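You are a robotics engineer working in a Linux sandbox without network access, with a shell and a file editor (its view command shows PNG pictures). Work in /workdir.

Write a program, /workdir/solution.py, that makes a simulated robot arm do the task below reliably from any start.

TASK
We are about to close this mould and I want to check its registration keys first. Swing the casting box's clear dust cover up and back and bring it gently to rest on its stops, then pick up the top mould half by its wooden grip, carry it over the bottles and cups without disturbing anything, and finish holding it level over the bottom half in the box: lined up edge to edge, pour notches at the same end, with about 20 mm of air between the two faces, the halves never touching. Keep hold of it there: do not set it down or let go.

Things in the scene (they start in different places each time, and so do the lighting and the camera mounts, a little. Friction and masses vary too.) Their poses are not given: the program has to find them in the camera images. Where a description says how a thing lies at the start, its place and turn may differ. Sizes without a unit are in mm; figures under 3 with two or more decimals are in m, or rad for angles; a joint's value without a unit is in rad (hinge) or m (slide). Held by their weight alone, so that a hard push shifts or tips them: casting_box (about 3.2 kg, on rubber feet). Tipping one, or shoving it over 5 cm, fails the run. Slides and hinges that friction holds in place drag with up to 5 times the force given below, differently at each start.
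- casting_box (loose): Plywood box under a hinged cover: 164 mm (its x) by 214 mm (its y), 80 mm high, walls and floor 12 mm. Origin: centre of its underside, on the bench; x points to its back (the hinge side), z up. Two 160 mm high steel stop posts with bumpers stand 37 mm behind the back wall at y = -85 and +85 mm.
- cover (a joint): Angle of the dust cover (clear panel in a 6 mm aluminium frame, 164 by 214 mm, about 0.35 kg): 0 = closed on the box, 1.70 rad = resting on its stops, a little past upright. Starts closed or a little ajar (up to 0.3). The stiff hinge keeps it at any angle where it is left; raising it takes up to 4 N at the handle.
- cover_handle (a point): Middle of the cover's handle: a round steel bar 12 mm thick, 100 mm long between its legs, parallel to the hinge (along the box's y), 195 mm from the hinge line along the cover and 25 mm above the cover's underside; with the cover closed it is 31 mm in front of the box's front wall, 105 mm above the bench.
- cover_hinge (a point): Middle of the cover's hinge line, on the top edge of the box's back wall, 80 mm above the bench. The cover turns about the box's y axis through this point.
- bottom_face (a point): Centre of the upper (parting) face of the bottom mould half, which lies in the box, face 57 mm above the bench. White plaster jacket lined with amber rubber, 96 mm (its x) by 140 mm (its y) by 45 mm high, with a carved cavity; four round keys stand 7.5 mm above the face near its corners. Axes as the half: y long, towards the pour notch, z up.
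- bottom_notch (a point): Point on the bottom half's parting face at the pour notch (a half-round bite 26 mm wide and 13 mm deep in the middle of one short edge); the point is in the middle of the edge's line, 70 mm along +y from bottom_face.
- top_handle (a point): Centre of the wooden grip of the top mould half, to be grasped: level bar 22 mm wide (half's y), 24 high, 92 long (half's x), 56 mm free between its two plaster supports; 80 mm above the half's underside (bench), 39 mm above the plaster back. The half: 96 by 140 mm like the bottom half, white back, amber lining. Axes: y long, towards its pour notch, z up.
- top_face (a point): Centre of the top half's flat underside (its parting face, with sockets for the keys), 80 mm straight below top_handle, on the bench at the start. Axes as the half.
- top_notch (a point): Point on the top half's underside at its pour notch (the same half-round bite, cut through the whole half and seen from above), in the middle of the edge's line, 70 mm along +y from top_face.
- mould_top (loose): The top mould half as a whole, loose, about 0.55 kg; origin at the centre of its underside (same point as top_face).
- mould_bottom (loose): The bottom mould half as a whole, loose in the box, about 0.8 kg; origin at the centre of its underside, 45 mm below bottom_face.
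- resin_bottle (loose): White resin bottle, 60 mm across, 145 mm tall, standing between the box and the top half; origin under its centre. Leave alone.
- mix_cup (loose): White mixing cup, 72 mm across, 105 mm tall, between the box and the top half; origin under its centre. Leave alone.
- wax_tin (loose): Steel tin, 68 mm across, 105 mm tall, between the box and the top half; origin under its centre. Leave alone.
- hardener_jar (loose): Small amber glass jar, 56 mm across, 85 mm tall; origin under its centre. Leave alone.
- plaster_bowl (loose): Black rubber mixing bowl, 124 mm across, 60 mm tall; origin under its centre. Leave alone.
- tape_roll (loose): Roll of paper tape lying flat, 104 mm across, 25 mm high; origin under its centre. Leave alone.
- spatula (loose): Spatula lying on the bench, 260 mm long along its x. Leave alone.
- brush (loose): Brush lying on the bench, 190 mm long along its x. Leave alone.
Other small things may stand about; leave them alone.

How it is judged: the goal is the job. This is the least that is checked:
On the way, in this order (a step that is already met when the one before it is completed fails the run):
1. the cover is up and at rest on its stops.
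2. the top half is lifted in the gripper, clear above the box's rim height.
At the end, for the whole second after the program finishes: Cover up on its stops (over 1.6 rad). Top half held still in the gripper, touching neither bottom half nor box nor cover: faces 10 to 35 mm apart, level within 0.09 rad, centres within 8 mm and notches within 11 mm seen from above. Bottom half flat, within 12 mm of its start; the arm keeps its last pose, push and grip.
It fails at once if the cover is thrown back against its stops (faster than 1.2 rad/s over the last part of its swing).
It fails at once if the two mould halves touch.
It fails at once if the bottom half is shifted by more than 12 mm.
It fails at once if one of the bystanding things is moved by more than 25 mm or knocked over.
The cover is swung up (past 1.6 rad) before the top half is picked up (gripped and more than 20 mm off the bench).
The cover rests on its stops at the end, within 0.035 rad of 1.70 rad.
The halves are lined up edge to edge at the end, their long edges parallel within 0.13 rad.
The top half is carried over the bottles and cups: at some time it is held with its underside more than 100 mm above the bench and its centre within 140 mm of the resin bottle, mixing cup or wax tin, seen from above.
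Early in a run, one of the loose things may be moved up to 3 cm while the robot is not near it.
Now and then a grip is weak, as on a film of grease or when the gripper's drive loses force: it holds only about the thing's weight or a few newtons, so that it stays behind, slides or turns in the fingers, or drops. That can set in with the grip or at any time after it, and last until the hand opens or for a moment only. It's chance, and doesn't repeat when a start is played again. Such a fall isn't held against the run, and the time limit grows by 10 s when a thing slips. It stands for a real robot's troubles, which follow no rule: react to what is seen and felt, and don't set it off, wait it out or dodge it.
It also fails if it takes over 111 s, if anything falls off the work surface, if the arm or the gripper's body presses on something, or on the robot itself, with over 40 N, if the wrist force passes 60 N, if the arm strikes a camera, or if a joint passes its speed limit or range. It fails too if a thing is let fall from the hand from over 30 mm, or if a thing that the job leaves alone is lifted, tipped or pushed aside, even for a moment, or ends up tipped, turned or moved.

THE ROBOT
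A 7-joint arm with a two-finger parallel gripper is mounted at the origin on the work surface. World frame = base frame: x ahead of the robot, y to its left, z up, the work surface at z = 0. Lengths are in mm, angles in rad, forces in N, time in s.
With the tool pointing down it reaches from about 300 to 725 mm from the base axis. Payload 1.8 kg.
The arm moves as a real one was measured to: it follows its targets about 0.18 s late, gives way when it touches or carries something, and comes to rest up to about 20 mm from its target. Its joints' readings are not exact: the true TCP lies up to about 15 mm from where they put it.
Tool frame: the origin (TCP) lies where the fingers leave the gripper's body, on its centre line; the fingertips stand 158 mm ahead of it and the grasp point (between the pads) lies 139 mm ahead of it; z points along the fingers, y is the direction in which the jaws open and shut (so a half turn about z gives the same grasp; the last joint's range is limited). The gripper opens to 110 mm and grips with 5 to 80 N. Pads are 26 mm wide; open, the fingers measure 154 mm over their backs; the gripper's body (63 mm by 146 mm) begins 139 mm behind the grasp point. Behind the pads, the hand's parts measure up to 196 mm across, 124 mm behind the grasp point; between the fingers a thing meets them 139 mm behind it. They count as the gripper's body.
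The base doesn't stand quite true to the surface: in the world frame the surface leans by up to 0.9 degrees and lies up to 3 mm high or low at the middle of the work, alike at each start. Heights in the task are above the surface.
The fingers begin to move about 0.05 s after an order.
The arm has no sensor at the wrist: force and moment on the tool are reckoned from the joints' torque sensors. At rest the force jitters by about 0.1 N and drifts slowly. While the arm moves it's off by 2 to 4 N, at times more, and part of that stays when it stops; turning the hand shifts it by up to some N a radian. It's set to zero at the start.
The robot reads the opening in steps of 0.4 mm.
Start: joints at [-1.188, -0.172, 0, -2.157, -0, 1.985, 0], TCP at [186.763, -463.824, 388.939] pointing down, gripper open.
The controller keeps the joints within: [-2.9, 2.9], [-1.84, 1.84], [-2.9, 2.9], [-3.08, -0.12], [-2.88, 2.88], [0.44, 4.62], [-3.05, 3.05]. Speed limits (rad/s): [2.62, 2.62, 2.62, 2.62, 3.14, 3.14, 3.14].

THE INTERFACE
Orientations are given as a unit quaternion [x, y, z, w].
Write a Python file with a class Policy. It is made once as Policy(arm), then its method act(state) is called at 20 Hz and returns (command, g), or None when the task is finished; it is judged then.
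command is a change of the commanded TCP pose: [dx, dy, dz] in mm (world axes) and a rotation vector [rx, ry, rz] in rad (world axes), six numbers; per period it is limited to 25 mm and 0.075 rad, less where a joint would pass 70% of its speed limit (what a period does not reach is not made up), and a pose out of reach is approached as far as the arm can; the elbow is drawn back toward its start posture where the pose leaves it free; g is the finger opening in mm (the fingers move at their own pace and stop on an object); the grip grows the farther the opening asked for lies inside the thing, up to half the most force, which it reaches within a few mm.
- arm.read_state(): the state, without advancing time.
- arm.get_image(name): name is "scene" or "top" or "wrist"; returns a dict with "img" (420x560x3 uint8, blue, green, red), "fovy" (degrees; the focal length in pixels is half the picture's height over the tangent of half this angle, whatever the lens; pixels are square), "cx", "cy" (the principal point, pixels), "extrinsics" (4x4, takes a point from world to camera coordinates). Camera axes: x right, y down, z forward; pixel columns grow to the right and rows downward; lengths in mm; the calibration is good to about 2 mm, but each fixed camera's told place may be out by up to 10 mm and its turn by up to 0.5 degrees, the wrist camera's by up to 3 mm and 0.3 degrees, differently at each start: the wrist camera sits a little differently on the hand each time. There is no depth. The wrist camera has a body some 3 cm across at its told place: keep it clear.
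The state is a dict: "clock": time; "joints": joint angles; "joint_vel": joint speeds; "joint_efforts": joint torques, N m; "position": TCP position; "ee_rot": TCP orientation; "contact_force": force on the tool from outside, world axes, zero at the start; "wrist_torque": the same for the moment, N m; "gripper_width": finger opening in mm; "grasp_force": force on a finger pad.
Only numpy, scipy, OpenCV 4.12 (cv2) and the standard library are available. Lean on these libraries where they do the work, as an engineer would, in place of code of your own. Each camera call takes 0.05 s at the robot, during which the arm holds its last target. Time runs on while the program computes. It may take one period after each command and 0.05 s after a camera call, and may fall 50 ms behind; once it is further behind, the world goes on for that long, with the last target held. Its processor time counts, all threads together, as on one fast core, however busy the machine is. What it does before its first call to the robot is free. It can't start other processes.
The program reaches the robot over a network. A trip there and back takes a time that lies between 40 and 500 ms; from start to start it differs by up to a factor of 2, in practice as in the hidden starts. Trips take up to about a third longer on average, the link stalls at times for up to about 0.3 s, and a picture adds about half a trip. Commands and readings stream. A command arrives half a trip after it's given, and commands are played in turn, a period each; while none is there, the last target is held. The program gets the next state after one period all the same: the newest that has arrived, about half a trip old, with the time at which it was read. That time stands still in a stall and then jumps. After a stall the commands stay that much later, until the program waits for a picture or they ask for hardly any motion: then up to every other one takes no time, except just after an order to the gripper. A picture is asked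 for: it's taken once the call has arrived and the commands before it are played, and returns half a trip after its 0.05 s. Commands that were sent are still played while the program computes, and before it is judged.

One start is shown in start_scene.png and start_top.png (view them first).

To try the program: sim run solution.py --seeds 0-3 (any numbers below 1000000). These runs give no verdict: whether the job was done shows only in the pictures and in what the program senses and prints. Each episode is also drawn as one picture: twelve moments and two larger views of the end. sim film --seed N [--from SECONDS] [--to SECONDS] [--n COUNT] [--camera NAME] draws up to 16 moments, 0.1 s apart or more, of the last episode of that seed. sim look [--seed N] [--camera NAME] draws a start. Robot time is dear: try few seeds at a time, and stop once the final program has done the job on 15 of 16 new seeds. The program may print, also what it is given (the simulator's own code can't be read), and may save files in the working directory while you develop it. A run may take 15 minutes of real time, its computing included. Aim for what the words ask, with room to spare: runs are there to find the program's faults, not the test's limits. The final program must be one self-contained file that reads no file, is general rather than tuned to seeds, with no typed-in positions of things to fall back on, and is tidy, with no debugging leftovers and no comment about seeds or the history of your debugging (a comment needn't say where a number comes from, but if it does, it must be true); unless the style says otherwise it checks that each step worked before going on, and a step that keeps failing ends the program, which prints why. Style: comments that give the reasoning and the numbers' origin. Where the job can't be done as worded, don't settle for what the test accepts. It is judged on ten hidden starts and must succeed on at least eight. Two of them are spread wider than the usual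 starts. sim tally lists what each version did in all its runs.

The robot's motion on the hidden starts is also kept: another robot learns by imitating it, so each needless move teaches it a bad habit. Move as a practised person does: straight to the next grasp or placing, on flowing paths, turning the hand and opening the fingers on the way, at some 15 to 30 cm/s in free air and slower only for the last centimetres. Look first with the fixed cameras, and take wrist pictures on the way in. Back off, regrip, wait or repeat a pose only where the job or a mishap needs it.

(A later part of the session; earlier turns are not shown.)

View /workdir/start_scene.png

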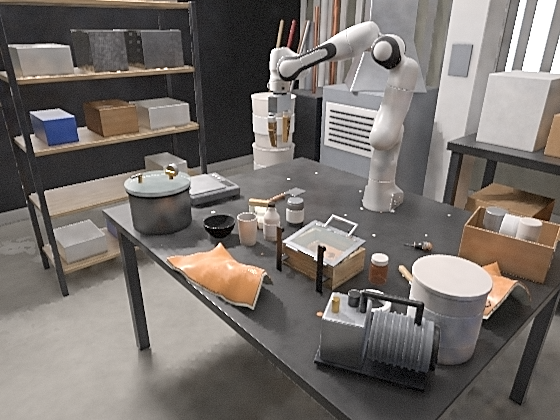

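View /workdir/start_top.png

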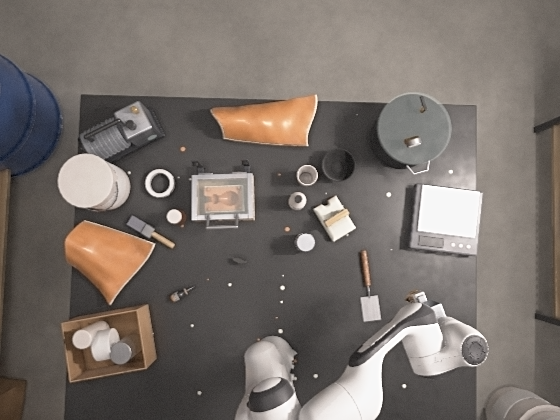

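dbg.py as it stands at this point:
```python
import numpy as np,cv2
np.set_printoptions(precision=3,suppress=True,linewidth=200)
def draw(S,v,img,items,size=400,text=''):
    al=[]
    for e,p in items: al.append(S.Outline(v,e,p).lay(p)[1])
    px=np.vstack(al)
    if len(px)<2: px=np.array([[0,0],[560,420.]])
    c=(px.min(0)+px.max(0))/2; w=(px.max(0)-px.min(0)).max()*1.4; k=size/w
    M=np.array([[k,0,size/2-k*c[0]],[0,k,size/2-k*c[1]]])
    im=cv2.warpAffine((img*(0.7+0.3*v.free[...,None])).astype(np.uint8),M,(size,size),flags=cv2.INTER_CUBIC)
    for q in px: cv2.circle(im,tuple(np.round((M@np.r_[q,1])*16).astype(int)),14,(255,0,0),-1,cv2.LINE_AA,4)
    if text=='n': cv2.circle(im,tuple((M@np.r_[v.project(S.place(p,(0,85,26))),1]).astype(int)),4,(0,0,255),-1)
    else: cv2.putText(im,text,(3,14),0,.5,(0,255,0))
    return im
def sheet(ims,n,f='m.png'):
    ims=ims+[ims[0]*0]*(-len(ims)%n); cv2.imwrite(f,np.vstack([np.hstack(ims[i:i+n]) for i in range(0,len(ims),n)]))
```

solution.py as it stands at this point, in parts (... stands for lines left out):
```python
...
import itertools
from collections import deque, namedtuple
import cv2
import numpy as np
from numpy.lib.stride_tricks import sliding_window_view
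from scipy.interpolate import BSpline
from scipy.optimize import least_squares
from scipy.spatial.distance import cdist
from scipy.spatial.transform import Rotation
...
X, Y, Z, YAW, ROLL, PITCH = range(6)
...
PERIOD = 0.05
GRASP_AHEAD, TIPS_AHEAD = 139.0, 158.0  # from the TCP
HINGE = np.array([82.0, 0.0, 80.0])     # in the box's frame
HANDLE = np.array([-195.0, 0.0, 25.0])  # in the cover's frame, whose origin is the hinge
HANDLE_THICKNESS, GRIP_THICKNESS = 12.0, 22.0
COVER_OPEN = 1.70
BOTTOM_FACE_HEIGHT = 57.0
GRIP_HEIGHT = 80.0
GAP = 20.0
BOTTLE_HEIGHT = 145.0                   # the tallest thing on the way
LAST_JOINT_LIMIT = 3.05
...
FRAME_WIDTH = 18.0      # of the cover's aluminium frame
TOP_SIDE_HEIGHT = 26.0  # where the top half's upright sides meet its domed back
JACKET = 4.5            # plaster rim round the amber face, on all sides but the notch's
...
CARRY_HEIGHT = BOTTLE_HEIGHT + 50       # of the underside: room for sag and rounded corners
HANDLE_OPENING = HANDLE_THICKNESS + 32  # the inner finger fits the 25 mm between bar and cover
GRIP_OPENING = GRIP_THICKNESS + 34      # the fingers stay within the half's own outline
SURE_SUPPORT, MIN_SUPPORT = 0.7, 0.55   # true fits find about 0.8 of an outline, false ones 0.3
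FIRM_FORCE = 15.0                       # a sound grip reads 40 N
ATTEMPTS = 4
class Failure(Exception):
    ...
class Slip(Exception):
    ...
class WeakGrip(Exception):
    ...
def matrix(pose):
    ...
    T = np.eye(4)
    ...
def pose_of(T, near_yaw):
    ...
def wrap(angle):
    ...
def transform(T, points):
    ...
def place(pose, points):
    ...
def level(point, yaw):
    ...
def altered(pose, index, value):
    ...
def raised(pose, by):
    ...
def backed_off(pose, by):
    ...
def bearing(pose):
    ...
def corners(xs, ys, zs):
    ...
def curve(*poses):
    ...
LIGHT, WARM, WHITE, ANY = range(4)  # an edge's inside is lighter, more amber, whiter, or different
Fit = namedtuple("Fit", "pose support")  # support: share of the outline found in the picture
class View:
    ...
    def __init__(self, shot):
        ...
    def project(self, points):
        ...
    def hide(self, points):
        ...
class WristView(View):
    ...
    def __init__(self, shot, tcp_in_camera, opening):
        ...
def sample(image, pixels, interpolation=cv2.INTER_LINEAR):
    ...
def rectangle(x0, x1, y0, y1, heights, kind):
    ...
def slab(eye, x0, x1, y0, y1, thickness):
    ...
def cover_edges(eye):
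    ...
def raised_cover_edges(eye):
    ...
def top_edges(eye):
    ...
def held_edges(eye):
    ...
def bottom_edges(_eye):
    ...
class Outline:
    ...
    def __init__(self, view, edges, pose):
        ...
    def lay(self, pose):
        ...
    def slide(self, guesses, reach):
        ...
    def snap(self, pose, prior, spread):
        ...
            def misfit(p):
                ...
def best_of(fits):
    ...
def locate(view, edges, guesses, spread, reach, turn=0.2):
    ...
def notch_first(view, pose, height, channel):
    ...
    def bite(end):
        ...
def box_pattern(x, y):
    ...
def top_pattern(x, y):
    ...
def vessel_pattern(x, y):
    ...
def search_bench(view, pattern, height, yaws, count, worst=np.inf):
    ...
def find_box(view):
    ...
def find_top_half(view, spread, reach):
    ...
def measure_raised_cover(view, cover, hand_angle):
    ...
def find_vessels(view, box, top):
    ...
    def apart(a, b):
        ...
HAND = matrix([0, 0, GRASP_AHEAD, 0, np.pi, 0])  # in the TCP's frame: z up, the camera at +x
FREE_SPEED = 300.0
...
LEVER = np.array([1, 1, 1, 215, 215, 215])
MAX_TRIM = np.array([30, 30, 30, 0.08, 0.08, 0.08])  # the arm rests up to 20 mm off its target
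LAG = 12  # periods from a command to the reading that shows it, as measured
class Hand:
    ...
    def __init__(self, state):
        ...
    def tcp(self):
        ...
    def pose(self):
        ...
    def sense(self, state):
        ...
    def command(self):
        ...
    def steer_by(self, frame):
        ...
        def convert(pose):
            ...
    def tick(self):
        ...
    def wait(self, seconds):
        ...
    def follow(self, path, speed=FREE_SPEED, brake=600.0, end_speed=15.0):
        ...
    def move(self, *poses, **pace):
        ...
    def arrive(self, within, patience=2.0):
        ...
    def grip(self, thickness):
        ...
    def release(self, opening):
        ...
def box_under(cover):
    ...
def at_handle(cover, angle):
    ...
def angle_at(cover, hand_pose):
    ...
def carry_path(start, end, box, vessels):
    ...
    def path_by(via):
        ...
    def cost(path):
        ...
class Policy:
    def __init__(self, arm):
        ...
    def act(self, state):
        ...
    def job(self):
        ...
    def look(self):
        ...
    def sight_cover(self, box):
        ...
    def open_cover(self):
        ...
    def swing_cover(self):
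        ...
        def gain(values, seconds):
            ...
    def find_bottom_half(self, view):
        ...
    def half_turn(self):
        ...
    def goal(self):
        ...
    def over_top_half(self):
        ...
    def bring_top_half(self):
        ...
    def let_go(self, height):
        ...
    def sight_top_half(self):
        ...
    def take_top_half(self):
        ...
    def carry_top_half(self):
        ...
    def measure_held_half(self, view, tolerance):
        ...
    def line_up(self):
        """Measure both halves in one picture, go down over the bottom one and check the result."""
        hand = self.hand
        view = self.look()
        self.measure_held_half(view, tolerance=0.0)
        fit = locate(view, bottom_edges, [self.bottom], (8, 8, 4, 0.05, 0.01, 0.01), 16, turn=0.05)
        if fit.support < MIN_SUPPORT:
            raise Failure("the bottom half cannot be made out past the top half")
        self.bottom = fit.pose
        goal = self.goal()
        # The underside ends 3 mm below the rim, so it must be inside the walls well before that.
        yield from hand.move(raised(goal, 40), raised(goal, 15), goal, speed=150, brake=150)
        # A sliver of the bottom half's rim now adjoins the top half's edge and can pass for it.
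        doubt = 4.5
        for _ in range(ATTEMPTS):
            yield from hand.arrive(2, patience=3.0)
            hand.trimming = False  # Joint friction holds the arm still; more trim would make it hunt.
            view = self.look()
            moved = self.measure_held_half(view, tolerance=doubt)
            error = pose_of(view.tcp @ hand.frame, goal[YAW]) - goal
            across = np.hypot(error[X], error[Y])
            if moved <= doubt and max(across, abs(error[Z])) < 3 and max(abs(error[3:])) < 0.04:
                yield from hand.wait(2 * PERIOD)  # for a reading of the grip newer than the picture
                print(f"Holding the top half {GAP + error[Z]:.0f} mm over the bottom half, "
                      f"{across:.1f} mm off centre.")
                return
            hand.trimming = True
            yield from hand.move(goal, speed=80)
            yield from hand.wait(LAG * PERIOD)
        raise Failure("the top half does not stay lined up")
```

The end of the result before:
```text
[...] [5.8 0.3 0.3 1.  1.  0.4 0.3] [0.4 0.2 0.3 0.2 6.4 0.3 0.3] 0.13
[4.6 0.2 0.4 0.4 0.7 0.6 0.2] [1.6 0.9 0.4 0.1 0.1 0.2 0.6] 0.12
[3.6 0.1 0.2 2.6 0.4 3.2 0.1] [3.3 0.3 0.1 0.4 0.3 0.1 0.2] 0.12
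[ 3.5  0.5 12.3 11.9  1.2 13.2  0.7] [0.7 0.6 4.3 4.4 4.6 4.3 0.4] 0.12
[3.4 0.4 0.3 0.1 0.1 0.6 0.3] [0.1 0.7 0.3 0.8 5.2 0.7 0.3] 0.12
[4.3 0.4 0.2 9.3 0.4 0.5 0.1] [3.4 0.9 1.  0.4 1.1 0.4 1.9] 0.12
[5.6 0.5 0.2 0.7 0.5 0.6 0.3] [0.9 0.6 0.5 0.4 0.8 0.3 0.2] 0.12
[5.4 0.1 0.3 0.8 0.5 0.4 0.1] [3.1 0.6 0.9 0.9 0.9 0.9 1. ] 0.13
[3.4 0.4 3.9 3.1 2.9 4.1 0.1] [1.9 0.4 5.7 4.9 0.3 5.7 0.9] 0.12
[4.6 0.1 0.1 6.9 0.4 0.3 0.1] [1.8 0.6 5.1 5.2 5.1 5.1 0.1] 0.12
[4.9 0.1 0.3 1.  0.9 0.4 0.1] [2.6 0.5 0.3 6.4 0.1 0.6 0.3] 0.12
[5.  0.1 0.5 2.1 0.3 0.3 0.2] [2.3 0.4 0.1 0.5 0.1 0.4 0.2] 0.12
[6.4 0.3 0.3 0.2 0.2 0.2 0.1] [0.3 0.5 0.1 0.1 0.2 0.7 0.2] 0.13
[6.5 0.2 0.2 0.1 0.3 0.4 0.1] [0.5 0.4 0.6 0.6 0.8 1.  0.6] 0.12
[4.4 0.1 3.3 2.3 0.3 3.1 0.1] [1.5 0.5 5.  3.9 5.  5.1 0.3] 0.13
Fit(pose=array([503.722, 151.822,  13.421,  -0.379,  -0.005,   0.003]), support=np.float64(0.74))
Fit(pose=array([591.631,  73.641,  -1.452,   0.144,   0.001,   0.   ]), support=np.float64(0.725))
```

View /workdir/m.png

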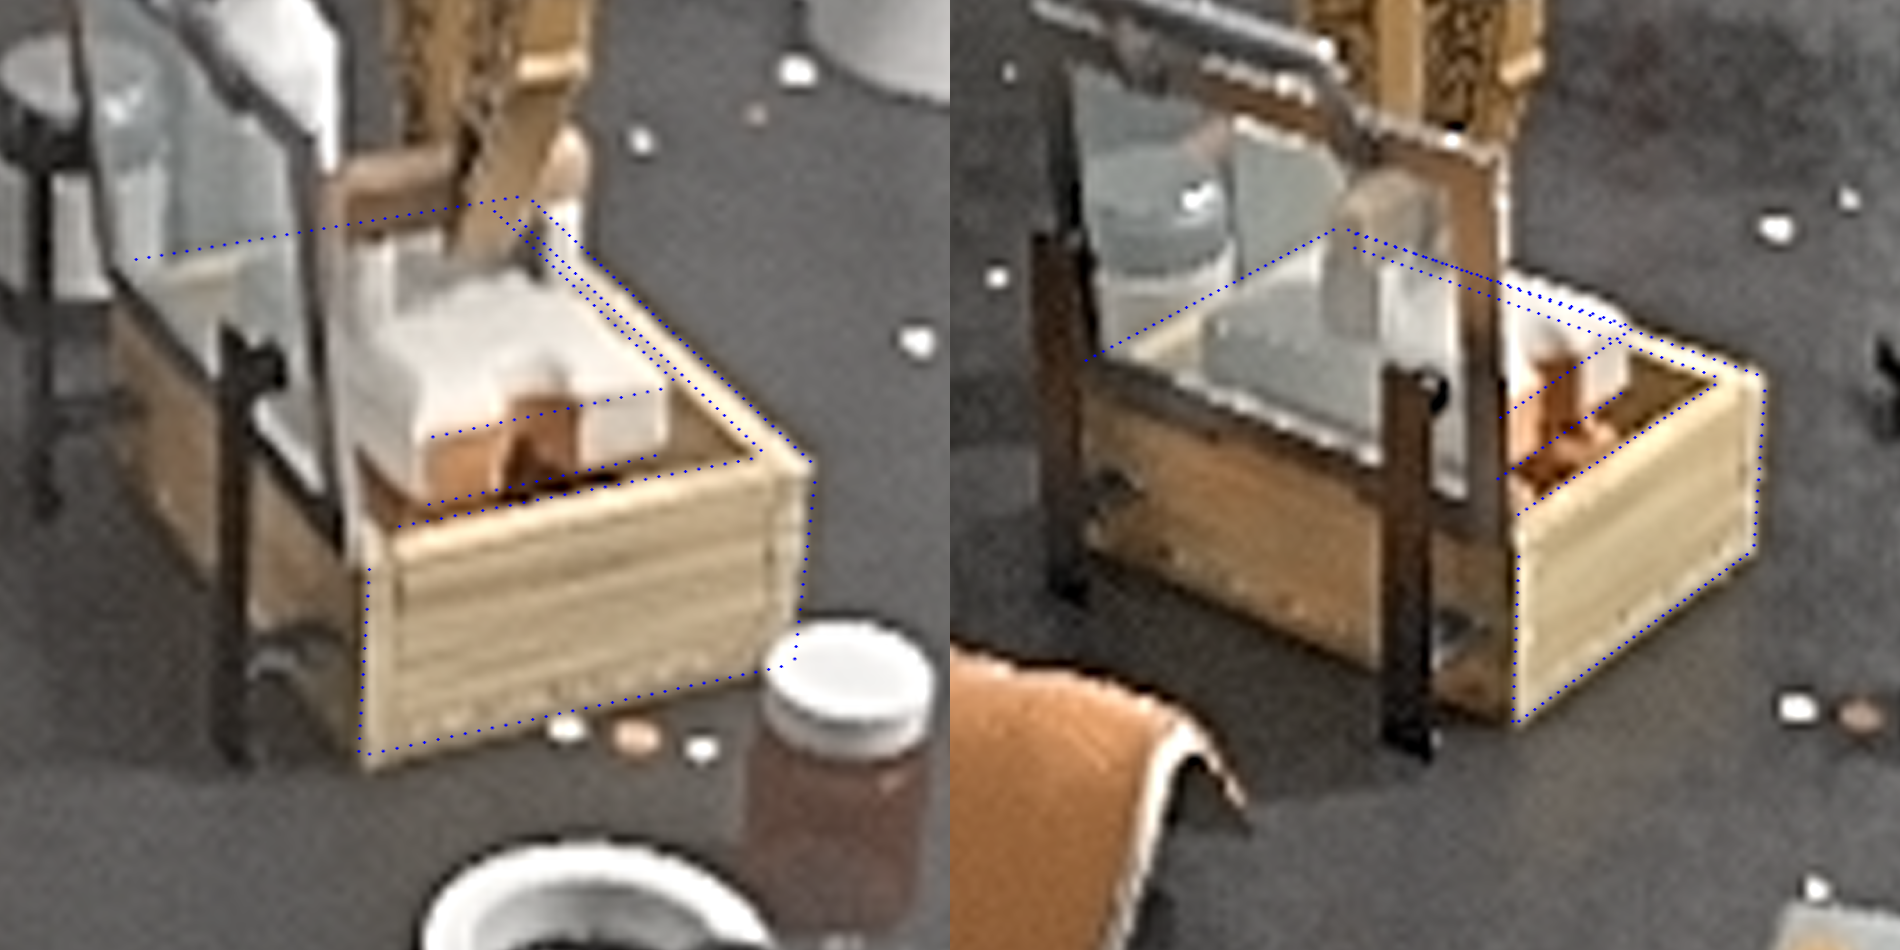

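```bash
cd /workdir; sed -i 's/        doubt = 4.5/        doubt = 6.0/; s/# A sliver of the bottom half.s rim now adjoins the top half.s edge and can pass for it./# Up to 5 mm of the bottom half'"'"'s rim now shows past the top half'"'"'s edge and can pass for it./' solution.py; awk 'length>104' solution.py; sed -n '/^class Policy/,$p' solution.py; sim run solution.py --seeds 300-307
```

```text
class Policy:
    def __init__(self, arm):
        self.arm = arm
        self.hand = None
        self.tcp_in_camera = None
        self.cover = self.bottom = self.top = None  # where each was last seen
        self.vessels = []
        self.script = self.job()

    def act(self, state):
        if self.hand is None:
            self.hand = Hand(state)
        self.hand.sense(state)
        try:
            next(self.script)
        except StopIteration:
            return None
        except Failure as why:
            print("Stopped:", why)
            return None
        return self.hand.command()

    def job(self):
        # With the arm still at rest, one wrist picture tells where the camera sits on the hand.
        self.tcp_in_camera = self.arm.get_image("wrist")["extrinsics"] @ self.hand.tcp()
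        overhead = View(self.arm.get_image("top"))
        box = find_box(overhead)
        self.top = find_top_half(overhead, (30, 30, 2, 0.3, 0.005, 0.005), reach=10).pose
        self.vessels = find_vessels(overhead, box, self.top)
        yield from self.sight_cover(box)
        yield from self.open_cover()
        yield from self.bring_top_half()

    def look(self):
        hand = self.hand
        opening = hand.state["gripper_width"] if hand.holding else hand.opening
        hand.recent.extend([hand.target] * 6)  # A picture holds the target for about 0.3 s.
        return WristView(self.arm.get_image("wrist"), self.tcp_in_camera, opening)

    # The cover.

    def sight_cover(self, box):
        """Measure the cover on the way in, from where the fingers hide none of its four sides."""
        self.hand.opening = HANDLE_OPENING
        for attempt in range(ATTEMPTS):
            vantage = place(box, (-75, -82, 255 + 20 * attempt))
            yield from self.hand.move(level(vantage, box[YAW] + np.pi / 2))
            view = self.look()
            shut = level(place(box, HINGE), box[YAW])
            guesses = [altered(shut, PITCH, angle) for angle in np.linspace(0, 0.3, 5)]
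            self.cover, support = locate(view, cover_edges, guesses, (50, 50, 8, 0.3, 0.015, 0.5), 60)
            if support >= MIN_SUPPORT:
                return
            box = find_box(view)
        raise Failure("the cover cannot be made out in the wrist pictures")

    def open_cover(self):
        hand = self.hand
        way_in = [backed_off(at_handle(self.cover, self.cover[PITCH]), 90)]
        for _ in range(ATTEMPTS):
            grasp = at_handle(self.cover, self.cover[PITCH])
            yield from hand.move(*way_in, backed_off(grasp, 30), grasp, brake=300)
            yield from hand.arrive(8)
            stop_felt = False
            try:
                if (yield from hand.grip(HANDLE_THICKNESS)):
                    stop_felt = yield from self.swing_cover()
            except Slip:
                print("The handle slipped out of the fingers.")
            angle = angle_at(self.cover, hand.pose())
            if hand.holding:
                hand.target = at_handle(self.cover, angle)  # takes the push off as the fingers open
            yield from hand.release(HANDLE_OPENING)
            view = self.look()
            hand.trimming = True
            # A felt stop is better evidence than the picture, which can be 0.04 rad out.
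            if not stop_felt:
                self.cover = measure_raised_cover(view, self.cover, angle)
            if stop_felt or self.cover[PITCH] > COVER_OPEN - 0.01:
                self.find_bottom_half(view)
                return
            print(f"The cover is at {self.cover[PITCH]:.2f} rad: taking the handle again.")
            way_in = [backed_off(hand.target, 40),
                      backed_off(at_handle(self.cover, self.cover[PITCH]), 70)]
        raise Failure("the cover could not be brought to its stops")

    def swing_cover(self):
        """Swing the held cover nearly open, then ease it on. True if it is felt to stop."""
        hand, cover = self.hand, self.cover
        ordered = max(COVER_OPEN - 0.06, cover[PITCH])
        arc = np.array([at_handle(cover, a) for a in np.linspace(cover[PITCH], ordered, 100)])
        yield from hand.follow(arc, speed=150, brake=250, end_speed=35)  # 0.76 rad/s, then 0.18
        backward = np.array([np.cos(cover[YAW]), np.sin(cover[YAW]), 0.0])
        clocks, angles, pushes = [], [], []

        def gain(values, seconds):
            return values[-1] - np.interp(clocks[-1] - seconds, clocks, values, left=np.nan)

        while ordered < COVER_OPEN + 0.25:
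            angle = angle_at(cover, hand.pose())
            clocks.append(hand.state["clock"])
            angles.append(angle)
            pushes.append(-hand.state["contact_force"] @ backward)
            # On the stops the hand stands and the push rises. Standing alone must last longer
            # than a stall of the link (0.3 s) to count.
            blocked = gain(angles, 0.15) < 0.001 and gain(pushes, 0.7) > 2.5
            # From rest the same happens until the orders lead by enough to break the hinge free.
            under_way = angle - angles[0] > 0.01 or ordered - angle > 0.09
            if under_way and (blocked or gain(angles, 0.5) < 0.003):
                return angle > COVER_OPEN - 0.04  # By the joints, the stops are at 1.68 to 1.73.
            if angle > COVER_OPEN + 0.07:  # The bar must have slid along the pads.
                break
            # The arm yields to the hinge's unknown drag, so go by where the hand really is, plus
            # the orders still under way. The last creep, 8 mm/s, adds only a few N before the
            # stop is noticed, which matters: about 10 N at this height could rock the 3.2 kg box.
            heading_for = angle + ordered - angle_at(cover, hand.recent[-LAG])
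            ordered += PERIOD * np.clip(4 * (COVER_OPEN - heading_for), 0.04, 0.18)
            hand.target = at_handle(cover, ordered)
            yield from hand.tick()
        return False

    # The mould.

    def find_bottom_half(self, view):
        """Look into the opened box: the end that the notch is at decides how the top is taken."""
        spread = (20, 20, 6, 0.3, 0.015, 0.015)
        guess = raised(box_under(self.cover), BOTTOM_FACE_HEIGHT)
        guess = notch_first(view, locate(view, bottom_edges, [guess], spread, 24).pose, 0.0, WARM)
        self.bottom, support = locate(view, bottom_edges, [guess], spread, 0)
        if support < MIN_SUPPORT:
            raise Failure("the bottom half cannot be made out in the box")

    def half_turn(self):
        """Hand yaw less mould yaw, 0 or pi, so that the camera ends on the hinge side.

        From there it looks past the carried half into the box as the half comes in from the front.
        """
        return 0.0 if np.cos(self.bottom[YAW] - self.cover[YAW]) > 0 else -np.pi

    def goal(self):
        """The top half's final pose: parallel to the bottom half's face and GAP above it."""
        T = matrix(self.bottom) @ matrix(level((0, 0, GAP), self.half_turn()))
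        return pose_of(T, self.cover[YAW])

    def over_top_half(self):
        """Hand pose for measuring the top half, with the fingertips 45 mm above the bottles.

        The hand stands 50 mm short of it, which keeps the fingers out of the camera's way.
        With the tool down the last joint stands at bearing less yaw, to within the 0.2 rad that
        the elbow's swing adds.
        """
        most = LAST_JOINT_LIMIT - 0.33
        turn = np.clip(wrap(self.top[YAW] + self.half_turn() - bearing(self.top)), -most, most)
        above = level((*self.top[:2], BOTTLE_HEIGHT + 65), bearing(self.top) + turn)
        return level(place(above, (-50, 0, 0)), above[YAW])

    def bring_top_half(self):
        hand = self.hand
        # Leave the handle along the fingers and keep that height until past the cover.
        clear, hover = backed_off(hand.target, 65), self.over_top_half()
        yield from hand.move(backed_off(hand.target, 25), clear,
                             altered((clear + hover) / 2, Z, clear[Z]), hover)
        for _ in range(ATTEMPTS):
            try:
                if (yield from self.take_top_half()) and (yield from self.carry_top_half()):
                    return
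                yield from self.let_go(self.over_top_half()[Z])
            except Slip:
                print("The top half slipped out of the fingers.")
                lost = hand.pose()
                self.top = level((*lost[:2], 0.0), lost[YAW] - self.half_turn())
                if np.linalg.norm((lost - self.bottom)[:2]) < 80:  # It has fallen into the box.
                    self.top[Z], self.vessels = self.bottom[Z] + 10, []
                yield from self.let_go(max(self.over_top_half()[Z], hand.target[Z] + GRIP_HEIGHT))
        raise Failure("the top half could not be kept in a firm grip")

    def let_go(self, height):
        """Open, and rise to where the top half can be measured again."""
        hand = self.hand
        yield from hand.release(GRIP_OPENING)
        hand.trimming = True
        yield from hand.move(altered(hand.target, Z, (hand.target[Z] + height) / 2),
                             altered(hand.target, Z, height), altered(self.over_top_half(), Z, height))

    def sight_top_half(self):
        """Measure the top half from above; move and look again only if it is not as expected."""
        hand = self.hand
        spread = (50, 50, 10, 0.3, 0.015, 0.015)
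        for _ in range(ATTEMPTS):
            view = self.look()
            fit = locate(view, top_edges, [self.top], spread, 70)
            if fit.support < SURE_SUPPORT:
                fit = best_of([fit, find_top_half(view, spread, reach=20)])
            if fit.support < MIN_SUPPORT:
                yield from hand.move(raised(hand.target, 60))
                continue
            self.top = notch_first(view, fit.pose, TOP_SIDE_HEIGHT, LIGHT)
            hover = self.over_top_half()
            away = hover - hand.target
            if np.hypot(away[X], away[Y]) < 80 and abs(wrap(away[YAW])) < 0.9:
                return
            yield from hand.move(altered(hover, Z, hand.target[Z]), hover)
        raise Failure("the top half is not to be seen lying flat on the bench")

    def take_top_half(self):
        hand = self.hand
        yield from self.sight_top_half()
        here = hand.pose()
        # 3 mm past the grip's middle leaves more pad to slide on and 17 mm above the plaster.
        grasp = level(place(self.top, (0, 0, GRIP_HEIGHT - 3)), self.top[YAW] + self.half_turn())
        # Where the last joint cannot quite turn far enough, the closing pads turn the half instead.
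        joint = hand.state["joints"][6] + bearing(grasp) - bearing(here)
        most = LAST_JOINT_LIMIT - 0.09
        grasp[YAW] = here[YAW] + np.clip(wrap(grasp[YAW] - here[YAW]), joint - most, joint + most)
        hand.opening = GRIP_OPENING
        yield from hand.move(raised(grasp, 115), raised(grasp, 40), grasp, brake=300)
        yield from hand.arrive(6)
        if not (yield from hand.grip(GRIP_THICKNESS)):
            print("No firm grip on the top half: taking it again.")
            return False
        # The pads centre and square the half; only its place along them depends on the approach.
        x, _, z = transform(np.linalg.inv(matrix(hand.pose())), self.top[:3])
        hand.steer_by(HAND @ matrix(level((x, 0, z), 0)))
        return True

    def carry_top_half(self):
        """Take the half to its goal, or, if the grip proves weak, back to its place on the bench."""
        hand = self.hand
        hand.trimming = hand.carrying = True
        # 55 mm short of the goal and 45 mm above it, the camera sees three sides of each half.
        vantage = level(place(self.goal(), (-55, 0, 45)), self.goal()[YAW])
        path = carry_path(hand.target, vantage, box_under(self.cover), self.vessels)
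        try:
            yield from hand.follow(path, brake=400)
            yield from self.line_up()
            return True
        except WeakGrip:
            print("The grip on the top half is weak: setting it back to take it again.")
        hand.carrying = False
        # The way it came is known to be clear.
        reached = np.argmin(np.linalg.norm((path - hand.target) * LEVER, axis=1))
        out = curve(hand.target, altered(hand.target, Z, path[reached, Z]), path[reached])
        yield from hand.follow(np.vstack([out, path[reached::-1]]), speed=220, brake=200)
        hand.trimming = False
        yield from hand.wait(LAG * PERIOD)
        return False

    def measure_held_half(self, view, tolerance):
        """How far the half has moved in the fingers. Past `tolerance`, steer by its new seat."""
        hand = self.hand
        to_grip = matrix(level((0, 0, GRIP_HEIGHT), 0))
        expected = pose_of(view.tcp @ hand.frame @ to_grip, hand.target[YAW])
        # Its weight can slide it down the pads or swing it about the grip, but not along the bar.
        spread = (1, 3, 5, 0.03, 0.015, 0.03)
        fit = locate(view, held_edges, [expected], spread, 0)
        guesses = [expected + (0, 0, -down, 0, 0, pitch)
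                   for down in (2, 14) for pitch in np.linspace(-0.21, 0.21, 7)]
        slid = locate(view, held_edges, guesses, spread, 0)
        if slid.support > fit.support + 0.08:  # more than fits of the same edges differ by
            fit = slid
        frame = np.linalg.inv(view.tcp) @ matrix(fit.pose) @ np.linalg.inv(to_grip)
        # Levelling a half that is tilted by over 0.2 rad would lean the camera into the cover.
        if fit.support < MIN_SUPPORT or abs(pose_of(np.linalg.inv(HAND) @ frame, 0)[PITCH]) > 0.2:
            raise WeakGrip
        moved = np.linalg.norm((frame - hand.frame)[:3, 3])
        if moved > tolerance:
            hand.steer_by(frame)
        for part in (corners((-48, 48), (-70, 70), (0, TOP_SIDE_HEIGHT)),
                     corners((-46, 46), (-11, 11), (0, GRIP_HEIGHT + 12))):
            view.hide(transform(view.tcp @ frame, part))
        return moved

    def line_up(self):
        """Measure both halves in one picture, go down over the bottom one and check the result."""
        hand = self.hand
        view = self.look()
        self.measure_held_half(view, tolerance=0.0)
        fit = locate(view, bottom_edges, [self.bottom], (8, 8, 4, 0.05, 0.01, 0.01), 16, turn=0.05)
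        if fit.support < MIN_SUPPORT:
            raise Failure("the bottom half cannot be made out past the top half")
        self.bottom = fit.pose
        goal = self.goal()
        # The underside ends 3 mm below the rim, so it must be inside the walls well before that.
        yield from hand.move(raised(goal, 40), raised(goal, 15), goal, speed=150, brake=150)
        # Up to 5 mm of the bottom half's rim now shows past the top half's edge and can pass for it.
        doubt = 6.0
        for _ in range(ATTEMPTS):
            yield from hand.arrive(2, patience=3.0)
            hand.trimming = False  # Joint friction holds the arm still; more trim would make it hunt.
            view = self.look()
            moved = self.measure_held_half(view, tolerance=doubt)
            error = pose_of(view.tcp @ hand.frame, goal[YAW]) - goal
            across = np.hypot(error[X], error[Y])
            if moved <= doubt and max(across, abs(error[Z])) < 3 and max(abs(error[3:])) < 0.04:
                yield from hand.wait(2 * PERIOD)  # for a reading of the grip newer than the picture
                print(f"Holding the top half {GAP + error[Z]:.0f} mm over the bottom half, "
                      f"{across:.1f} mm off centre.")
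                return
            hand.trimming = True
            yield from hand.move(goal, speed=80)
            yield from hand.wait(LAG * PERIOD)
        raise Failure("the top half does not stay lined up")
seed 300: ran (22.82 s, 0.5 s of it while the program computed)
  peaks (forces smoothed over 0.04 s; joint_speed as a share of its limit): {'wrist_N': 11.9, 'joint_speed': 0.34}
  printed:
    Holding the top half 20 mm over the bottom half, 0.5 mm off centre.
seed 301: ran (26.18 s, 0.51 s of it while the program computed)
  peaks (forces smoothed over 0.04 s; joint_speed as a share of its limit): {'wrist_N': 9.1, 'joint_speed': 0.62}
  printed:
    Holding the top half 19 mm over the bottom half, 0.9 mm off centre.
seed 302: ran (25.52 s, 0.47 s of it while the program computed)
  peaks (forces smoothed over 0.04 s; joint_speed as a share of its limit): {'wrist_N': 10.9, 'joint_speed': 0.56}
  printed:
    Holding the top half 17 mm over the bottom half, 1.4 mm off centre.
seed 303: ran (29.4 s, 0.55 s of it while the program computed)
  peaks (forces smoothed over 0.04 s; joint_speed as a share of its limit): {'wrist_N': 12.95, 'joint_speed': 0.41}
  printed:
    Holding the top half 21 mm over the bottom half, 0.9 mm off centre.
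seed 304: ran (25.21 s, 0.49 s of it while the program computed)
  peaks (forces smoothed over 0.04 s; joint_speed as a share of its limit): {'wrist_N': 12.84, 'joint_speed': 0.39}
  printed:
    Holding the top half 21 mm over the bottom half, 1.1 mm off centre.
seed 305: ran (22.87 s, 0.5 s of it while the program computed)
  peaks (forces smoothed over 0.04 s; joint_speed as a share of its limit): {'wrist_N': 14.18, 'joint_speed': 0.54}
  printed:
    Holding the top half 19 mm over the bottom half, 1.2 mm off centre.
seed 306: ran (25.07 s, 0.47 s of it while the program computed)
  peaks (forces smoothed over 0.04 s; joint_speed as a share of its limit): {'wrist_N': 13.98, 'joint_speed': 0.51}
  printed:
    Holding the top half 19 mm over the bottom half, 1.4 mm off centre.
seed 307: ran (25.6 s, 0.49 s of it while the program computed)
  peaks (forces smoothed over 0.04 s; joint_speed as a share of its limit): {'wrist_N': 18.0, 'joint_speed': 0.51}
  printed:
    Holding the top half 20 mm over the bottom half, 1.0 mm off centre.
seed 300 drawn, picture: /workdir/pics/film_35_300.png
seed 301 drawn, picture: /workdir/pics/film_35_301.png
seed 302 drawn, picture: /workdir/pics/film_35_302.png
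seed 303 drawn, picture: /workdir/pics/film_35_303.png
seed 304 drawn, picture: /workdir/pics/film_35_304.png
seed 305 drawn, picture: /workdir/pics/film_35_305.png
seed 306 drawn, picture: /workdir/pics/film_35_306.png
seed 307 drawn, picture: /workdir/pics/film_35_307.png
8 run
```

```bash
cd /workdir; cat > clr.py <<'E'
from solution import *; from dbg import *
import pickle,sys
ring=np.array([p for p in corners(np.linspace(-48,48,25),np.linspace(-70,70,15),(0,))])
for fn in sys.argv[1:]:
    R=pickle.load(open(fn,'rb')); L=R['log']; F=[f for f in R['fits'] if f[0]>1]
    b=[f for f in F if f[1]=='bottom_edges'][-1][3]; box=altered(box_under(F[0][3]),2,b[2]-57); Ti=np.linalg.inv(matrix(box)); fr=L[-1][5]
    v=View(R['shots'][1][1]); ves=np.array(find_vessels(v,find_box(v),R['fits'][0][3]))+(box-find_box(v))[:2]
    i0=max(i for i in range(1,len(L)) if L[i][4]==0 and L[i-1][4]>0); m=c=h=1e9
    for l in L[i0:]:
        W=transform(Hand(l[0]).tcp()@fr,ring); P=transform(Ti,W); ax,ay=abs(P[:,0]),abs(P[:,1])
        d=np.maximum(np.minimum(70-ax,95-ay),0)+np.hypot(np.maximum(ax-82,0),np.maximum(ay-107,0))
        m=min(m,np.hypot(d,np.maximum(P[:,2]-80,0)).min()); c=min(c,np.hypot(P[:,0]-82-.13*(P[:,2]-80),np.maximum(ay-107,0)).min())
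        over=cdist(W[:,:2],ves).min(1)<32
        if over.any(): h=min(h,P[over,2].min())
    print(fn,'rim %.0f cover %.0f height over vessels %.0f'%(m,c,h))
E
python3 clr.py data/[cd]_*
```

```text
data/c_25e6c1.pkl rim 14 cover 30 height over vessels 170
data/c_402b85.pkl rim 14 cover 25 height over vessels 171
data/c_7c39d2.pkl rim 11 cover 31 height over vessels 174
data/c_b825a0.pkl rim 16 cover 27 height over vessels 178
data/d_2813e6.pkl rim 15 cover 33 height over vessels 176
data/d_2edcf0.pkl rim 16 cover 27 height over vessels 169
data/d_300337.pkl rim 13 cover 35 height over vessels 181
data/d_67479f.pkl rim 16 cover 27 height over vessels 172
data/d_678024.pkl rim 11 cover 38 height over vessels 175
data/d_6fded3.pkl rim 17 cover 34 height over vessels 186
data/d_f3105e.pkl rim 16 cover 29 height over vessels 184
data/d_f64ff6.pkl rim 13 cover 24 height over vessels 169
```

```bash
cd /workdir; sim run solution.py --seeds 308-315 | grep -v drawn; for s in $(seq 300 315); do p=$(sim look --seed $s --camera top | awk '{print $2}'); cp $p looks/top_$s.png; done; python3 - <<'E'
import cv2,glob,numpy as np
for n,r in (('m.png',range(300,308)),('m2.png',range(308,316))):
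    T=[]
    for s in r:
        im=cv2.imread(glob.glob(f'pics/film_*_{s}.png')[0])[675:]; w=cv2.resize(im[:380,100:560],(339,280)); e=im[110:330,750:1050]
        b=cv2.resize(cv2.imread(f'looks/top_{s}.png'),(600,450))[110:330,150:450]
        t=np.hstack([w,cv2.resize(b,(382,280)),cv2.resize(e,(382,280))]); cv2.putText(t,str(s),(3,16),0,.6,(0,255,0),2); T.append(t)
    cv2.imwrite(n,np.vstack([np.hstack(T[i:i+2]) for i in range(0,8,2)]))
E
```

View /workdir/m.png

View /workdir/m2.png

```text
seed 308: ran (26.56 s, 0.47 s of it while the program computed)
  peaks (forces smoothed over 0.04 s; joint_speed as a share of its limit): {'wrist_N': 12.05, 'joint_speed': 0.42}
  printed:
    Holding the top half 20 mm over the bottom half, 0.8 mm off centre.
seed 309: ran (26.98 s, 0.48 s of it while the program computed)
  peaks (forces smoothed over 0.04 s; joint_speed as a share of its limit): {'wrist_N': 11.14, 'joint_speed': 0.33}
  printed:
    Holding the top half 20 mm over the bottom half, 0.7 mm off centre.
seed 310: ran (24.94 s, 0.47 s of it while the program computed)
  peaks (forces smoothed over 0.04 s; joint_speed as a share of its limit): {'wrist_N': 13.32, 'joint_speed': 0.31}
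  printed:
    Holding the top half 19 mm over the bottom half, 0.6 mm off centre.
seed 311: ran (25.08 s, 0.51 s of it while the program computed)
  peaks (forces smoothed over 0.04 s; joint_speed as a share of its limit): {'wrist_N': 14.78, 'joint_speed': 0.43}
  printed:
    Holding the top half 19 mm over the bottom half, 1.2 mm off centre.
seed 312: ran (22.31 s, 0.46 s of it while the program computed)
  peaks (forces smoothed over 0.04 s; joint_speed as a share of its limit): {'wrist_N': 15.3, 'joint_speed': 0.65}
  printed:
    Holding the top half 20 mm over the bottom half, 1.5 mm off centre.
seed 313: ran (25.73 s, 0.46 s of it while the program computed)
  peaks (forces smoothed over 0.04 s; joint_speed as a share of its limit): {'wrist_N': 14.76, 'joint_speed': 0.6}
  printed:
    Holding the top half 18 mm over the bottom half, 1.6 mm off centre.
seed 314: ran (23.67 s, 0.5 s of it while the program computed)
  peaks (forces smoothed over 0.04 s; joint_speed as a share of its limit): {'wrist_N': 13.13, 'joint_speed': 0.45}
  printed:
    Holding the top half 19 mm over the bottom half, 1.3 mm off centre.
seed 315: ran (23.46 s, 0.49 s of it while the program computed)
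  peaks (forces smoothed over 0.04 s; joint_speed as a share of its limit): {'wrist_N': 12.94, 'joint_speed': 0.35}
  printed:
    Holding the top half 20 mm over the bottom half, 1.0 mm off centre.
8 run
```

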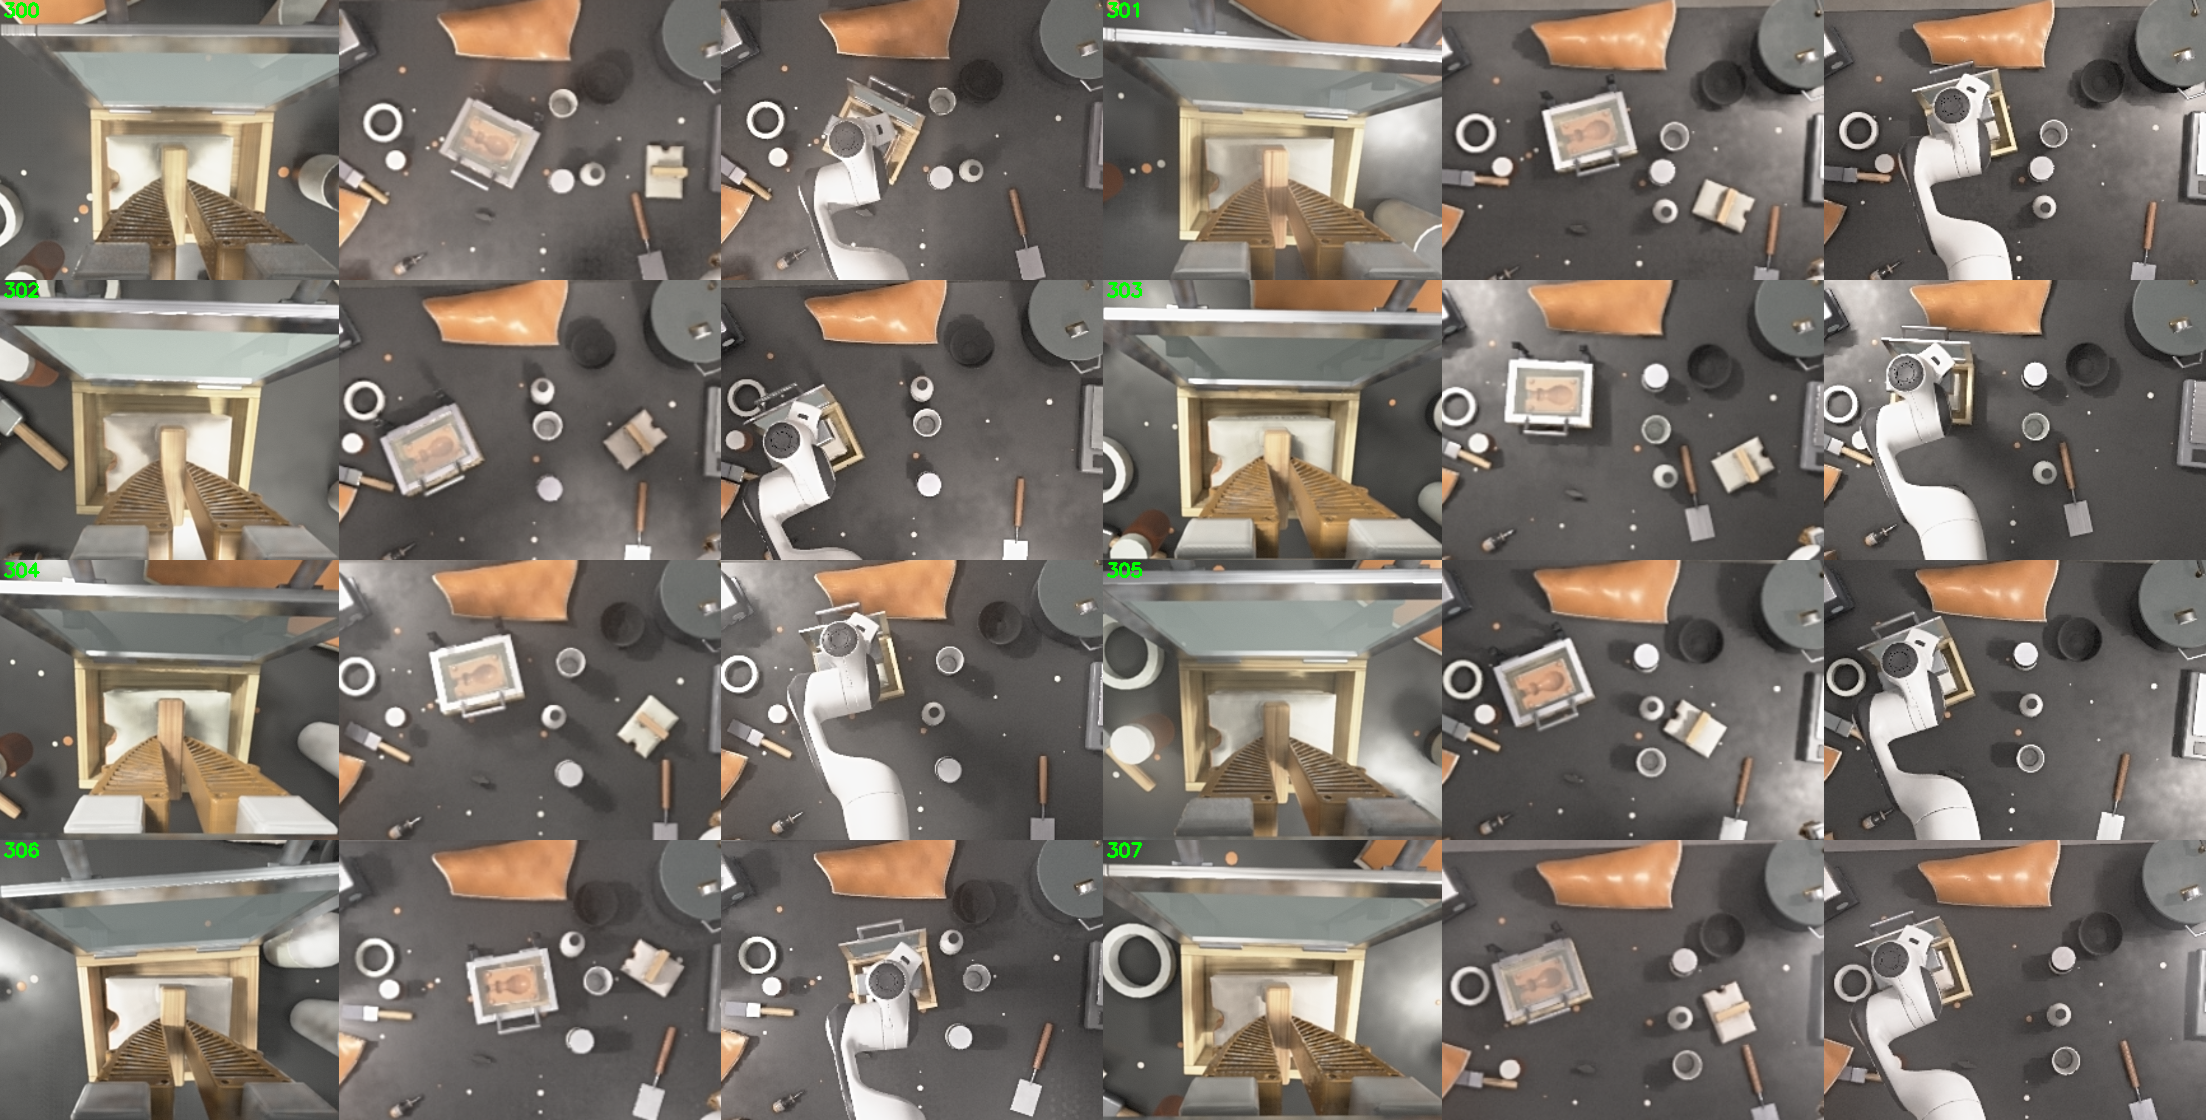

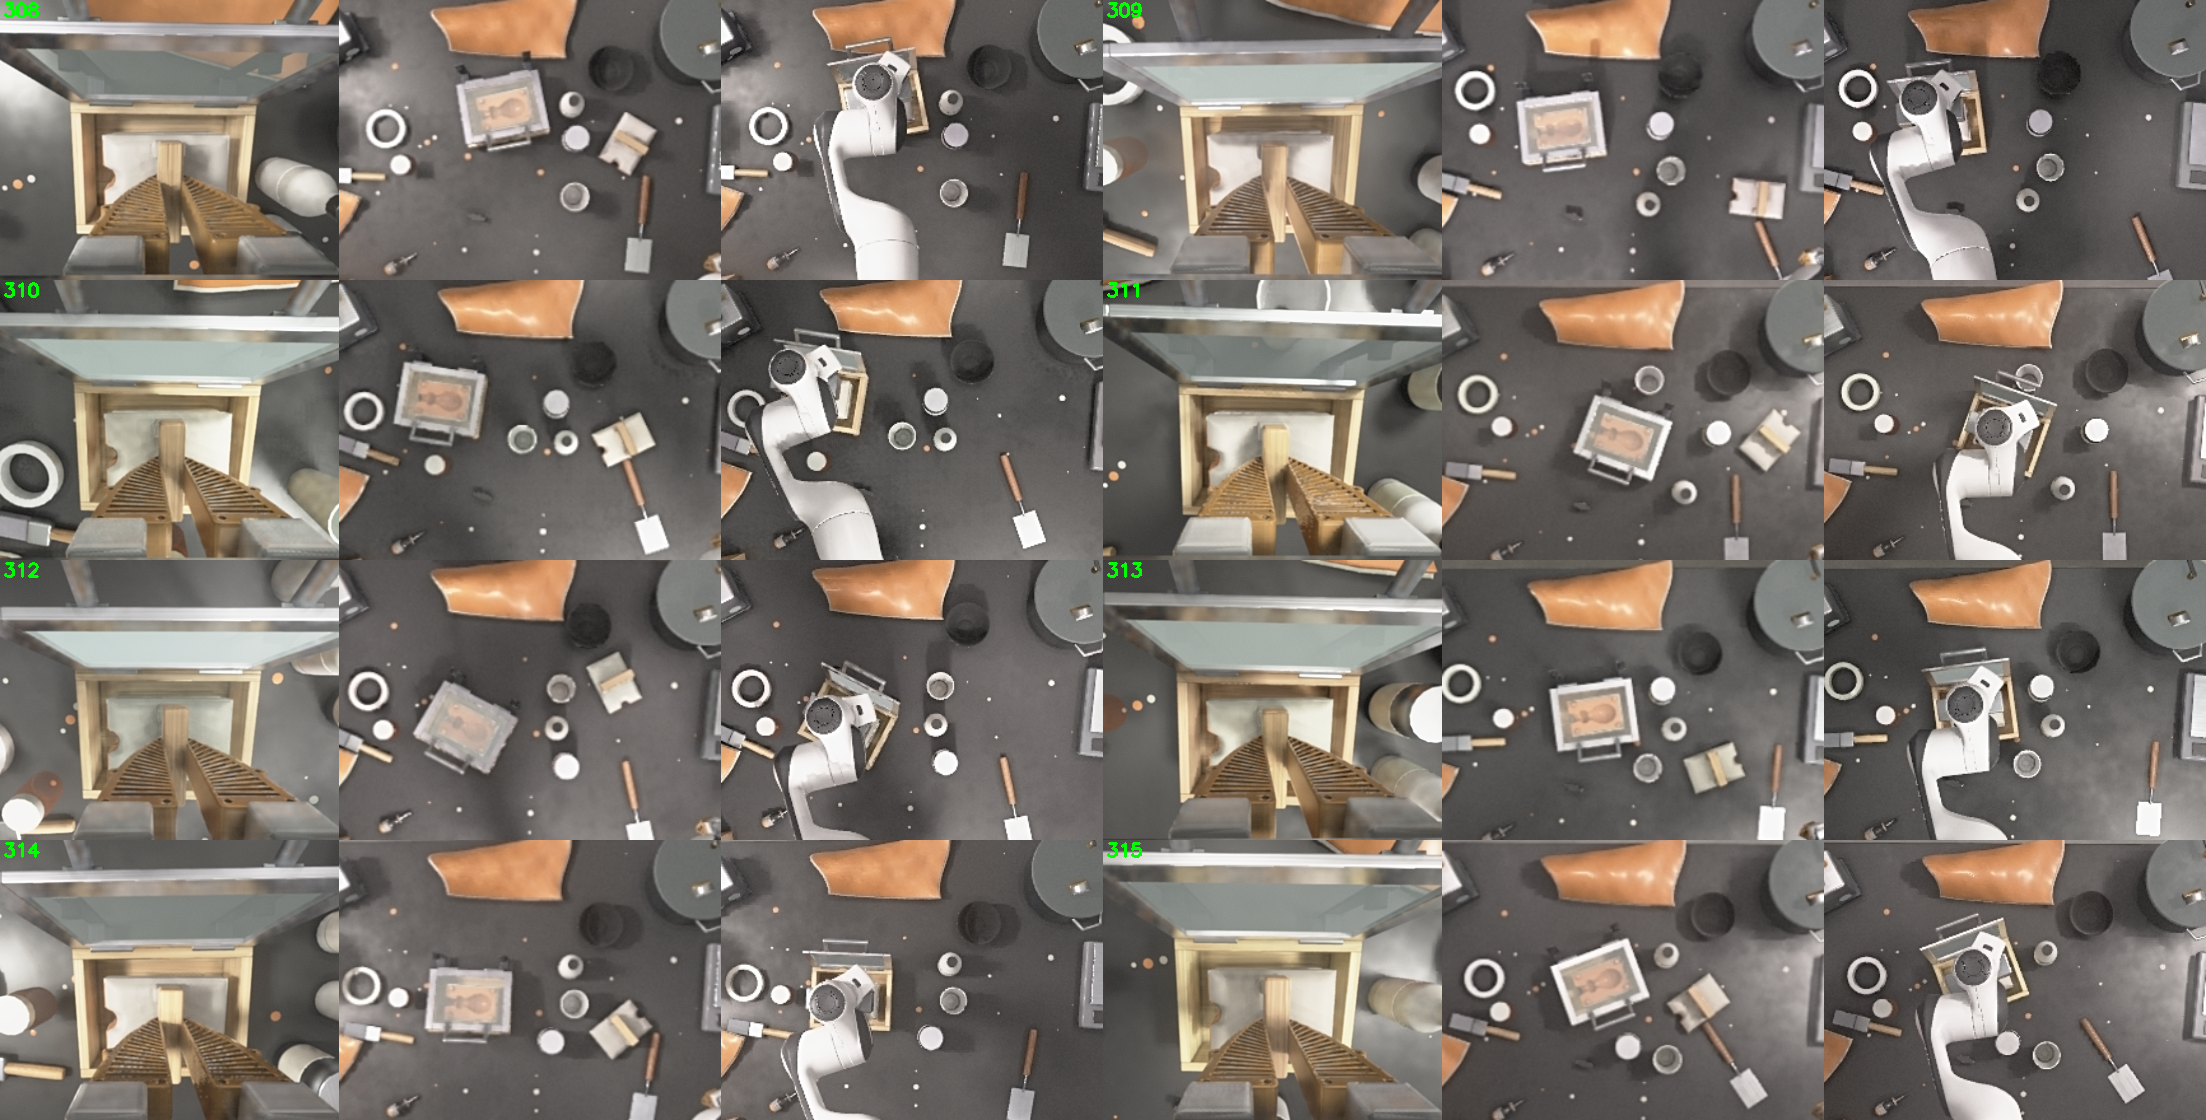

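```bash
cd /workdir; sim tally; grep -nE "open\(|pickle|seed|debug" solution.py; wc -l solution.py
```

```text
version 1, probe0.py: 4 runs, on seeds 0-3; peak wrist force 0 N, highest fall 0 mm, largest shift of a thing to be left alone 0 mm
version 2, probe1.py: 2 runs, on seeds 0-1; peak wrist force 1 N, highest fall 0 mm, largest shift of a thing to be left alone 0 mm
version 3, dev.py: 2 runs, on seeds 0-1; peak wrist force 16 N, highest fall 0 mm, largest shift of a thing to be left alone 0 mm
version 4, dev.py: 3 runs, on seeds 19-21; peak wrist force 14 N, highest fall 0 mm, largest shift of a thing to be left alone 1 mm
version 5, dev.py: 4 runs, on seeds 22-25; peak wrist force 15 N, highest fall 0 mm, largest shift of a thing to be left alone 0 mm
version 6, dev.py: 2 runs, on seeds 26-27; peak wrist force 17 N, highest fall 0 mm, largest shift of a thing to be left alone 2 mm
version 7, dev.py: 2 runs, on seeds 28-29; peak wrist force 21 N, highest fall 0 mm, largest shift of a thing to be left alone 4 mm
version 8, dev.py: 8 runs, on seeds 200-207; peak wrist force 20 N, highest fall 0 mm, largest shift of a thing to be left alone 1 mm
version 9, solution.py as it stands: 16 runs, on seeds 300-315; peak wrist force 18 N, highest fall 0 mm, largest shift of a thing to be left alone 1 mm
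903 solution.py
```

```bash
cd /workdir; grep -oE "^ *(def|class) \w+" solution.py | sort | uniq -d; for n in $(grep -oP "^ *def \K\w+|^[A-Z_]+(?= =)" solution.py | sort -u); do [ $(grep -cw $n solution.py) -lt 2 ] && echo unused $n; done; true
```

```text
    def __init__
unused act
```

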